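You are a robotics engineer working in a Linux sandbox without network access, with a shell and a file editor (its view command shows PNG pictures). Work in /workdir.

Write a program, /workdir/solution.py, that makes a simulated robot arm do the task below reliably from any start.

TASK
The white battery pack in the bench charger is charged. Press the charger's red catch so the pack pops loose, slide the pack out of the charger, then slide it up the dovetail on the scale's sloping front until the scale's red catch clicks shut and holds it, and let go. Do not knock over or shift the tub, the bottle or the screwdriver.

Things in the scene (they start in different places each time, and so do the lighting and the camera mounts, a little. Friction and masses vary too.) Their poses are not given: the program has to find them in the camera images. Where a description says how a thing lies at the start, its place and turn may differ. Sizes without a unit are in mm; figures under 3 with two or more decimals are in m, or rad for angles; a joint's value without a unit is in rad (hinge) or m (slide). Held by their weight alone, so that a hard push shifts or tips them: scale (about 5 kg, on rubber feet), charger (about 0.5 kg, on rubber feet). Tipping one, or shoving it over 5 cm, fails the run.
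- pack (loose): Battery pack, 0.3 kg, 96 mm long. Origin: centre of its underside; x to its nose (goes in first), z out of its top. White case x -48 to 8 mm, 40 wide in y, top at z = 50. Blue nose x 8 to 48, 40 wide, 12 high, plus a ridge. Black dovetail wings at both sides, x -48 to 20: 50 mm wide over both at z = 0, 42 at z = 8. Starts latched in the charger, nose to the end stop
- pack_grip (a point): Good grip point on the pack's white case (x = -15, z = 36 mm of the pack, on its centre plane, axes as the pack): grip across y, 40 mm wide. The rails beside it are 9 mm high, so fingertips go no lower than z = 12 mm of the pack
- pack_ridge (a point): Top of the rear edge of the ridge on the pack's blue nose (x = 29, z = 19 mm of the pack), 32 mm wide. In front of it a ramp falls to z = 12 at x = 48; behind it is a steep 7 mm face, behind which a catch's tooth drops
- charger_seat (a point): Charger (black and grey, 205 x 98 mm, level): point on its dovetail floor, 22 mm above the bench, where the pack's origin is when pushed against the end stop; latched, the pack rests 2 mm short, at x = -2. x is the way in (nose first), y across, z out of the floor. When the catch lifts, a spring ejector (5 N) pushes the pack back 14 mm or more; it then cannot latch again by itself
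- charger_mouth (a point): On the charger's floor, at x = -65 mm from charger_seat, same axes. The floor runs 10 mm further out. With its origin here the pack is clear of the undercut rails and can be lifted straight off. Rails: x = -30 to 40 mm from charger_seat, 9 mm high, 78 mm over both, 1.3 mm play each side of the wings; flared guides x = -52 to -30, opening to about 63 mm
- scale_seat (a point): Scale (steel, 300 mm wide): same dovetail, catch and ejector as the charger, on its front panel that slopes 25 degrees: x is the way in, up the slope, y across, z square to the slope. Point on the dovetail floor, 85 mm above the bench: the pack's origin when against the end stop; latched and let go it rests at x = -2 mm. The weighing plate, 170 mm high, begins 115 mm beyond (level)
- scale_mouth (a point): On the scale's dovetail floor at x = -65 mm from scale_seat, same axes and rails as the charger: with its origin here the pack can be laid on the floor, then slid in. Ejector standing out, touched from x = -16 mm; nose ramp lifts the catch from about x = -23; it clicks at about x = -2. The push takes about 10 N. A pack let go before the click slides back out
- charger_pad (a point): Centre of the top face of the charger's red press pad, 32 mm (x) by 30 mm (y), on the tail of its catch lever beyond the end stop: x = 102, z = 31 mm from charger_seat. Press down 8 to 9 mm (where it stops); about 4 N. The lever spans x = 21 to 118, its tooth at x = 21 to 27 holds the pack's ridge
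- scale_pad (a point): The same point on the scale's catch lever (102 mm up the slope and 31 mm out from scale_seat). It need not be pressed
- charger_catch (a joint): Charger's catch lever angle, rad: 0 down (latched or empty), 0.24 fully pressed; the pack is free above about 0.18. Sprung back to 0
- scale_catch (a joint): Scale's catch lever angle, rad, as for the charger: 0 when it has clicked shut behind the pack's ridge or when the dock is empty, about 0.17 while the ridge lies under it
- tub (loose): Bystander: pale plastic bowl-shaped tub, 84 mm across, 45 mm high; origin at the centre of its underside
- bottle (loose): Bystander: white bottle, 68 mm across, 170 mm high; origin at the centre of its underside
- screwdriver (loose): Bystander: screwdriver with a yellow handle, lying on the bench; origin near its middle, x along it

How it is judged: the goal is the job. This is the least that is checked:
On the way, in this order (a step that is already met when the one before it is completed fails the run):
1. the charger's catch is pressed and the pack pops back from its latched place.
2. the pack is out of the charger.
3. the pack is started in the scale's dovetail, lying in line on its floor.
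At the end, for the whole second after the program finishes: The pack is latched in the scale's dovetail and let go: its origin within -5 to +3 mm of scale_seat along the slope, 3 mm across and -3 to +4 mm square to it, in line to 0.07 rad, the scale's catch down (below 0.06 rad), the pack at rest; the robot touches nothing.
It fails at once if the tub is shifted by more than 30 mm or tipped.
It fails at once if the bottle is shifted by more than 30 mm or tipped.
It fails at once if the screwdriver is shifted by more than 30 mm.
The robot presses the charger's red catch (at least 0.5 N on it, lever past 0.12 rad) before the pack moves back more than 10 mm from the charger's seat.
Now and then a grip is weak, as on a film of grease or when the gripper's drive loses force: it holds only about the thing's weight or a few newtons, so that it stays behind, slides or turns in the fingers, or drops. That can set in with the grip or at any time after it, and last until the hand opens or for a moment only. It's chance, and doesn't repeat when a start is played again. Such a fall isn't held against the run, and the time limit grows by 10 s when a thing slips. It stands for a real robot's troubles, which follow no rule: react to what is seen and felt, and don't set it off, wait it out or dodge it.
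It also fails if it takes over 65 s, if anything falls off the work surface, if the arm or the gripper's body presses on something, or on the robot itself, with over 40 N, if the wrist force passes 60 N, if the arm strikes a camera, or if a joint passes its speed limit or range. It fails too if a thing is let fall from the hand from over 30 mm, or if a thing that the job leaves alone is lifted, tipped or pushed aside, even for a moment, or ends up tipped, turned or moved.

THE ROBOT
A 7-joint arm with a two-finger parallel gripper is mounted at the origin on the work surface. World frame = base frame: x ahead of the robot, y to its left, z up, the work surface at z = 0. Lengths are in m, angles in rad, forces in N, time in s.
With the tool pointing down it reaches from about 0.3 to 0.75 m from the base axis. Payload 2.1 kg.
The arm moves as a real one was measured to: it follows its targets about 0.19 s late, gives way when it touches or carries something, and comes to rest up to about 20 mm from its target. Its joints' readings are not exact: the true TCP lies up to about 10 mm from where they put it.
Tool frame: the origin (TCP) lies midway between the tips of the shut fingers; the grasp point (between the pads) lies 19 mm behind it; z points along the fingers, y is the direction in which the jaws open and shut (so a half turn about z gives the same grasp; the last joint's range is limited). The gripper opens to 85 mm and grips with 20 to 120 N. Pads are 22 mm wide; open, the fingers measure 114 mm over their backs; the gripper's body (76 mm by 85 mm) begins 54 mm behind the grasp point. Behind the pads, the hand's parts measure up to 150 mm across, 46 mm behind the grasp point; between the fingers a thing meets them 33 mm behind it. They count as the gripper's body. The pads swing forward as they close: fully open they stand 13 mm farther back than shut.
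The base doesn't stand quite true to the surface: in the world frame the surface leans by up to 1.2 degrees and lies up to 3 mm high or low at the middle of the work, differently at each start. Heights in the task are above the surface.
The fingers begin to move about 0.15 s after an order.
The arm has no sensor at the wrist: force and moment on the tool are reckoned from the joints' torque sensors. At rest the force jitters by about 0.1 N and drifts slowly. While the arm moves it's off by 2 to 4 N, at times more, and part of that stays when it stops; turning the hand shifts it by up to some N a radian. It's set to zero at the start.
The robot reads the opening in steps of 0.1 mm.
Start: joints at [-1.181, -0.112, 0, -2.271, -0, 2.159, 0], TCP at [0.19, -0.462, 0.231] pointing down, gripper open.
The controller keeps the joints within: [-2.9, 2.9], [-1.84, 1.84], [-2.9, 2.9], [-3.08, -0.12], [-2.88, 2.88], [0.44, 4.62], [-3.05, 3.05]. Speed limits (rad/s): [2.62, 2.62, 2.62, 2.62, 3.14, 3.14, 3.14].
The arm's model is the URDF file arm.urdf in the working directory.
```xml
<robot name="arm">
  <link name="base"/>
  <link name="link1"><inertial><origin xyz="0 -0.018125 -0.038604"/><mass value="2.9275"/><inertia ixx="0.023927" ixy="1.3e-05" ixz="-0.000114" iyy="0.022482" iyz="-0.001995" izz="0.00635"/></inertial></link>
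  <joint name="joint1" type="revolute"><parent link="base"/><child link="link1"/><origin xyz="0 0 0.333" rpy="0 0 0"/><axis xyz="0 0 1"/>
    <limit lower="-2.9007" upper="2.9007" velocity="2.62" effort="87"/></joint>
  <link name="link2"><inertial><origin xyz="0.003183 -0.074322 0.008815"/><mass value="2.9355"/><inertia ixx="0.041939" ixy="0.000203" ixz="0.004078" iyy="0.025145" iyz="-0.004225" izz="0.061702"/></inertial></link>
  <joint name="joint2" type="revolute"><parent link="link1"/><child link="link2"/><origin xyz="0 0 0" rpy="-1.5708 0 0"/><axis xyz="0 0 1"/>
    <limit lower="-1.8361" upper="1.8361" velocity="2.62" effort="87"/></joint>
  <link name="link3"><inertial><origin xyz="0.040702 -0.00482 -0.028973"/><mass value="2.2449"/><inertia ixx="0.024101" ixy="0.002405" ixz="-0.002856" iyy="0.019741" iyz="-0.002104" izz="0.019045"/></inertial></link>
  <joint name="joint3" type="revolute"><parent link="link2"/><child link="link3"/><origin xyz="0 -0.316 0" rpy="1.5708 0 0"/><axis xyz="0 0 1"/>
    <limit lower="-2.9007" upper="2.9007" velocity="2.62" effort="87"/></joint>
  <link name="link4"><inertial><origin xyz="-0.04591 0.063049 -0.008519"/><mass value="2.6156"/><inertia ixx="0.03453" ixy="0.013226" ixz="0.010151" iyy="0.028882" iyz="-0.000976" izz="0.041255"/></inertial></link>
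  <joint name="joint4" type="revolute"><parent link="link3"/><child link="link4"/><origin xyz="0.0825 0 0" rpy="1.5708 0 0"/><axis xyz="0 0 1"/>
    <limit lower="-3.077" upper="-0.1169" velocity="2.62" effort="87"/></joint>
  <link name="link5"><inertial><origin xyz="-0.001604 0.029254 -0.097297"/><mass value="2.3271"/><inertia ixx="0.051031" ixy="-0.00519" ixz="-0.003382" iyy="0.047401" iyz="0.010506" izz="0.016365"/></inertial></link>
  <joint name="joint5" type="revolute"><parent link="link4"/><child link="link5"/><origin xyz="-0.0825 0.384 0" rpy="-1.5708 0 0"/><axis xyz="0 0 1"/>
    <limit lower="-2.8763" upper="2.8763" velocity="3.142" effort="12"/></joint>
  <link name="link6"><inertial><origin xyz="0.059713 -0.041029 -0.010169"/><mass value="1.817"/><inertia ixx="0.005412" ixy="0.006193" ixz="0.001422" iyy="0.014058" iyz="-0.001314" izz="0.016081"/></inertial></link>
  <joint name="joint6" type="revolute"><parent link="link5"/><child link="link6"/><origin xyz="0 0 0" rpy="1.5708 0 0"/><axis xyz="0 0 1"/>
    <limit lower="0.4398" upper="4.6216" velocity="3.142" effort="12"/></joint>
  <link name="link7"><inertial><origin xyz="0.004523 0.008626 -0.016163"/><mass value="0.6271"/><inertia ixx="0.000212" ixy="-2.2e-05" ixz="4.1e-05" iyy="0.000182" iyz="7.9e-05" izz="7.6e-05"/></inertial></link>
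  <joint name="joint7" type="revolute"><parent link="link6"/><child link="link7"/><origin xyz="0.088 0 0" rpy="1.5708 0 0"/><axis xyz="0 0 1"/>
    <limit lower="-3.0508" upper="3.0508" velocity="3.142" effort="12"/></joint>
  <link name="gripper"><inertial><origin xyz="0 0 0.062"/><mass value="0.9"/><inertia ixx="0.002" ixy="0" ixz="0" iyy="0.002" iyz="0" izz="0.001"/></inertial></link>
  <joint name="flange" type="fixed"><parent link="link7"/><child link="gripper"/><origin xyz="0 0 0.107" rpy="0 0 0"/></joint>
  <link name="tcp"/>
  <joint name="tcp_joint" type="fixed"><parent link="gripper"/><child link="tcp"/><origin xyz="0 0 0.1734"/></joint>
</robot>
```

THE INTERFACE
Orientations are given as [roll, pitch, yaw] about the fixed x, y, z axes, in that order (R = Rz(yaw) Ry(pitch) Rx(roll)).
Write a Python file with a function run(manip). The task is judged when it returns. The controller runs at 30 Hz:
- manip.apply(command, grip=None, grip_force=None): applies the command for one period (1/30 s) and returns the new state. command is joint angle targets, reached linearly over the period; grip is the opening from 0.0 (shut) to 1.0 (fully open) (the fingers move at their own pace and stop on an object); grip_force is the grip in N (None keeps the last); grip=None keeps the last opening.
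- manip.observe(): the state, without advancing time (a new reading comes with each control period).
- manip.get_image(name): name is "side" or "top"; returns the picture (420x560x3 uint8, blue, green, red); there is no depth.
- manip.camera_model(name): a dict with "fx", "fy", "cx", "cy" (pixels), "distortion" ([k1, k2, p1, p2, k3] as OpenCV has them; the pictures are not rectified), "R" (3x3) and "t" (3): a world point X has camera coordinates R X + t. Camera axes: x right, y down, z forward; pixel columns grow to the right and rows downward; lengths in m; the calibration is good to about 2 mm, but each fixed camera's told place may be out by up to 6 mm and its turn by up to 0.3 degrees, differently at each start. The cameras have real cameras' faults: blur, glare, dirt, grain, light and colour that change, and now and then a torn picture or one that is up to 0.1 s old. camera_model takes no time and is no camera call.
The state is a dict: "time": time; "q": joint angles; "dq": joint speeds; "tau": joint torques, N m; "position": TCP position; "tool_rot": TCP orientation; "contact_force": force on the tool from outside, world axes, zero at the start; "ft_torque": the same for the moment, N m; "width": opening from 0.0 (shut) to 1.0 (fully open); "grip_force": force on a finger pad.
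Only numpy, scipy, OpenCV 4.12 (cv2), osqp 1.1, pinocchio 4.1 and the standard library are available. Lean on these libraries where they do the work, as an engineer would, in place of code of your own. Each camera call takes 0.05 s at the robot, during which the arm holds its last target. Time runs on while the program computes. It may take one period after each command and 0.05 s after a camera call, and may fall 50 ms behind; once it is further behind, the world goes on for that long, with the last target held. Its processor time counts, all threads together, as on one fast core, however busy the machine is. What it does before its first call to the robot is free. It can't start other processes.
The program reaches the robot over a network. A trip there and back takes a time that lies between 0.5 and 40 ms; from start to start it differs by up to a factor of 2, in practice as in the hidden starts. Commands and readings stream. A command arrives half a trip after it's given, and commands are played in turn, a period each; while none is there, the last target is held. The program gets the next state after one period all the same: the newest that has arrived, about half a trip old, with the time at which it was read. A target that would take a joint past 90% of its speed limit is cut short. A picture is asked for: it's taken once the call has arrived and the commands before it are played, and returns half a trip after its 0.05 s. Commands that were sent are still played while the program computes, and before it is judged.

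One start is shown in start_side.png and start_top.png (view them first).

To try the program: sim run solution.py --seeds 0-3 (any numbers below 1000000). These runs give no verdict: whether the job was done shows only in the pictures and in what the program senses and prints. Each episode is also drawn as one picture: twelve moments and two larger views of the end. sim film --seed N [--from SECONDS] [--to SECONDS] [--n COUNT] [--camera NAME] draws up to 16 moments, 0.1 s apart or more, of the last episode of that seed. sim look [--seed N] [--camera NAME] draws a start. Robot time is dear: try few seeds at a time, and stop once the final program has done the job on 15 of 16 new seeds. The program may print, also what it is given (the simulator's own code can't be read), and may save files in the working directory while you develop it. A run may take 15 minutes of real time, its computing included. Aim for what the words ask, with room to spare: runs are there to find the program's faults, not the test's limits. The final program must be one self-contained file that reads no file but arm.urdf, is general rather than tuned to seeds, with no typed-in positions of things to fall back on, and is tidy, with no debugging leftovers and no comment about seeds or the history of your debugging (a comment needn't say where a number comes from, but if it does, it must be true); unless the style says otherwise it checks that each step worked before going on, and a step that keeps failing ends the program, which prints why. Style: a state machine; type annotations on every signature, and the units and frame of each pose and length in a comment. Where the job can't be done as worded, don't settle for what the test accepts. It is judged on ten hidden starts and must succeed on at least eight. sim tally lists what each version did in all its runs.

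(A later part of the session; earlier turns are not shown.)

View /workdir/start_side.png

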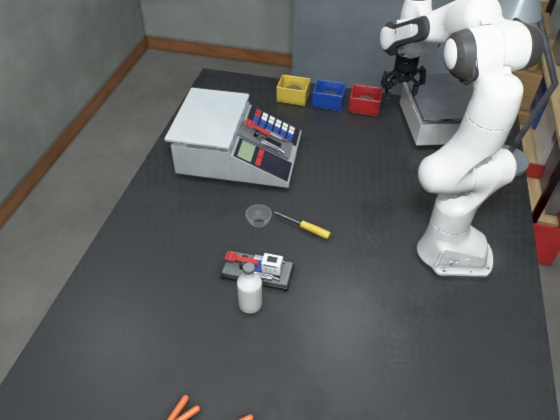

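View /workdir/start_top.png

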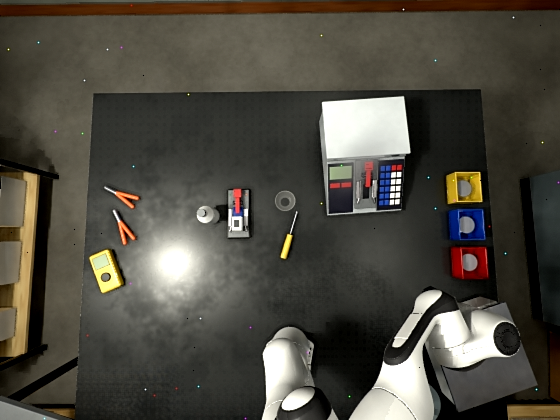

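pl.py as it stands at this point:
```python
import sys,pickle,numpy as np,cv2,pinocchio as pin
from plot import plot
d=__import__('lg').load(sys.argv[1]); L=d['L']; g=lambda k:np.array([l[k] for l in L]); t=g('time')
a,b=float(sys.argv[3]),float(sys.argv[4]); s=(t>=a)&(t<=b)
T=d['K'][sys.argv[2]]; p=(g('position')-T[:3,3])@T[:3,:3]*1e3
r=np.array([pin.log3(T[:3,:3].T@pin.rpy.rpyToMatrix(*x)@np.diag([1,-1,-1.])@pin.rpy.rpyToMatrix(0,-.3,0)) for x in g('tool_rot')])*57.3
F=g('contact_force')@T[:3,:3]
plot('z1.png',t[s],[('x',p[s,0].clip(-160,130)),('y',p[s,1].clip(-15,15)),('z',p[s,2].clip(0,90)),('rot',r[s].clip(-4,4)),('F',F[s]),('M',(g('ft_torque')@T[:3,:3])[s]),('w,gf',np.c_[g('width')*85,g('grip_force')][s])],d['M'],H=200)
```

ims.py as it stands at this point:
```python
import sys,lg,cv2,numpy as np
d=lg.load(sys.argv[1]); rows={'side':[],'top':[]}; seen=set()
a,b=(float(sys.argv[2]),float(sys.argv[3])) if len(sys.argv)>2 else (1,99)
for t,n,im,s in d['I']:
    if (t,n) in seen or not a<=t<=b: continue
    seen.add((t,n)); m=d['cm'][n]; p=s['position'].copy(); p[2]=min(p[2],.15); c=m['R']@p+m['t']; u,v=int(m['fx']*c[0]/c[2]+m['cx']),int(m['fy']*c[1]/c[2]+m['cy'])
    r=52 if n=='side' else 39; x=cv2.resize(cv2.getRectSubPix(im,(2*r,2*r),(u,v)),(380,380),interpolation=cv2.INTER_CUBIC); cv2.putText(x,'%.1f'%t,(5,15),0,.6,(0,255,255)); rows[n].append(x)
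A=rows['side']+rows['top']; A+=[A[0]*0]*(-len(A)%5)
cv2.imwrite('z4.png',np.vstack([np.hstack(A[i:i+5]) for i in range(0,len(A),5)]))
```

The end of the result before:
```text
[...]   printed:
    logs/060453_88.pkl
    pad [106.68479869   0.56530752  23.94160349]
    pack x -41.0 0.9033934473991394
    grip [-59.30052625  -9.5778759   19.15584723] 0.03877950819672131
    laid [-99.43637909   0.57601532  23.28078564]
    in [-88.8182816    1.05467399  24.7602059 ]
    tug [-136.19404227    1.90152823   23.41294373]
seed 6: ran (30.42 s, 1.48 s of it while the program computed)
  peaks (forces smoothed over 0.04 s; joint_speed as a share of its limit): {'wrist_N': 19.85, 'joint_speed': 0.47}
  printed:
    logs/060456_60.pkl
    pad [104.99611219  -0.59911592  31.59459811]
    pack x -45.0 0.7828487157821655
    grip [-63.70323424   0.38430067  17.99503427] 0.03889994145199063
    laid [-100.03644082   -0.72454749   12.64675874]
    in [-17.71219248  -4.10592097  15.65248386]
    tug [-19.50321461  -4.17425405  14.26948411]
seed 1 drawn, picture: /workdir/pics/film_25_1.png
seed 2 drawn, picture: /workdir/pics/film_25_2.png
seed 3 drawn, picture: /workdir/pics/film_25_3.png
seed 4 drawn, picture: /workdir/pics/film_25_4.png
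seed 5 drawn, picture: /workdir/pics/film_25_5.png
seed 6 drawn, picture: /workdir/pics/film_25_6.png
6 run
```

```bash
cd /workdir; python3 pl.py 298 C 4 17; cp z1.png z2.png; python3 ims.py 298; cp z4.png z3.png;  python3 ims.py 88; python3 pl.py 88 S 17 27
```

View /workdir/z2.png

View /workdir/z3.png

View /workdir/z4.png

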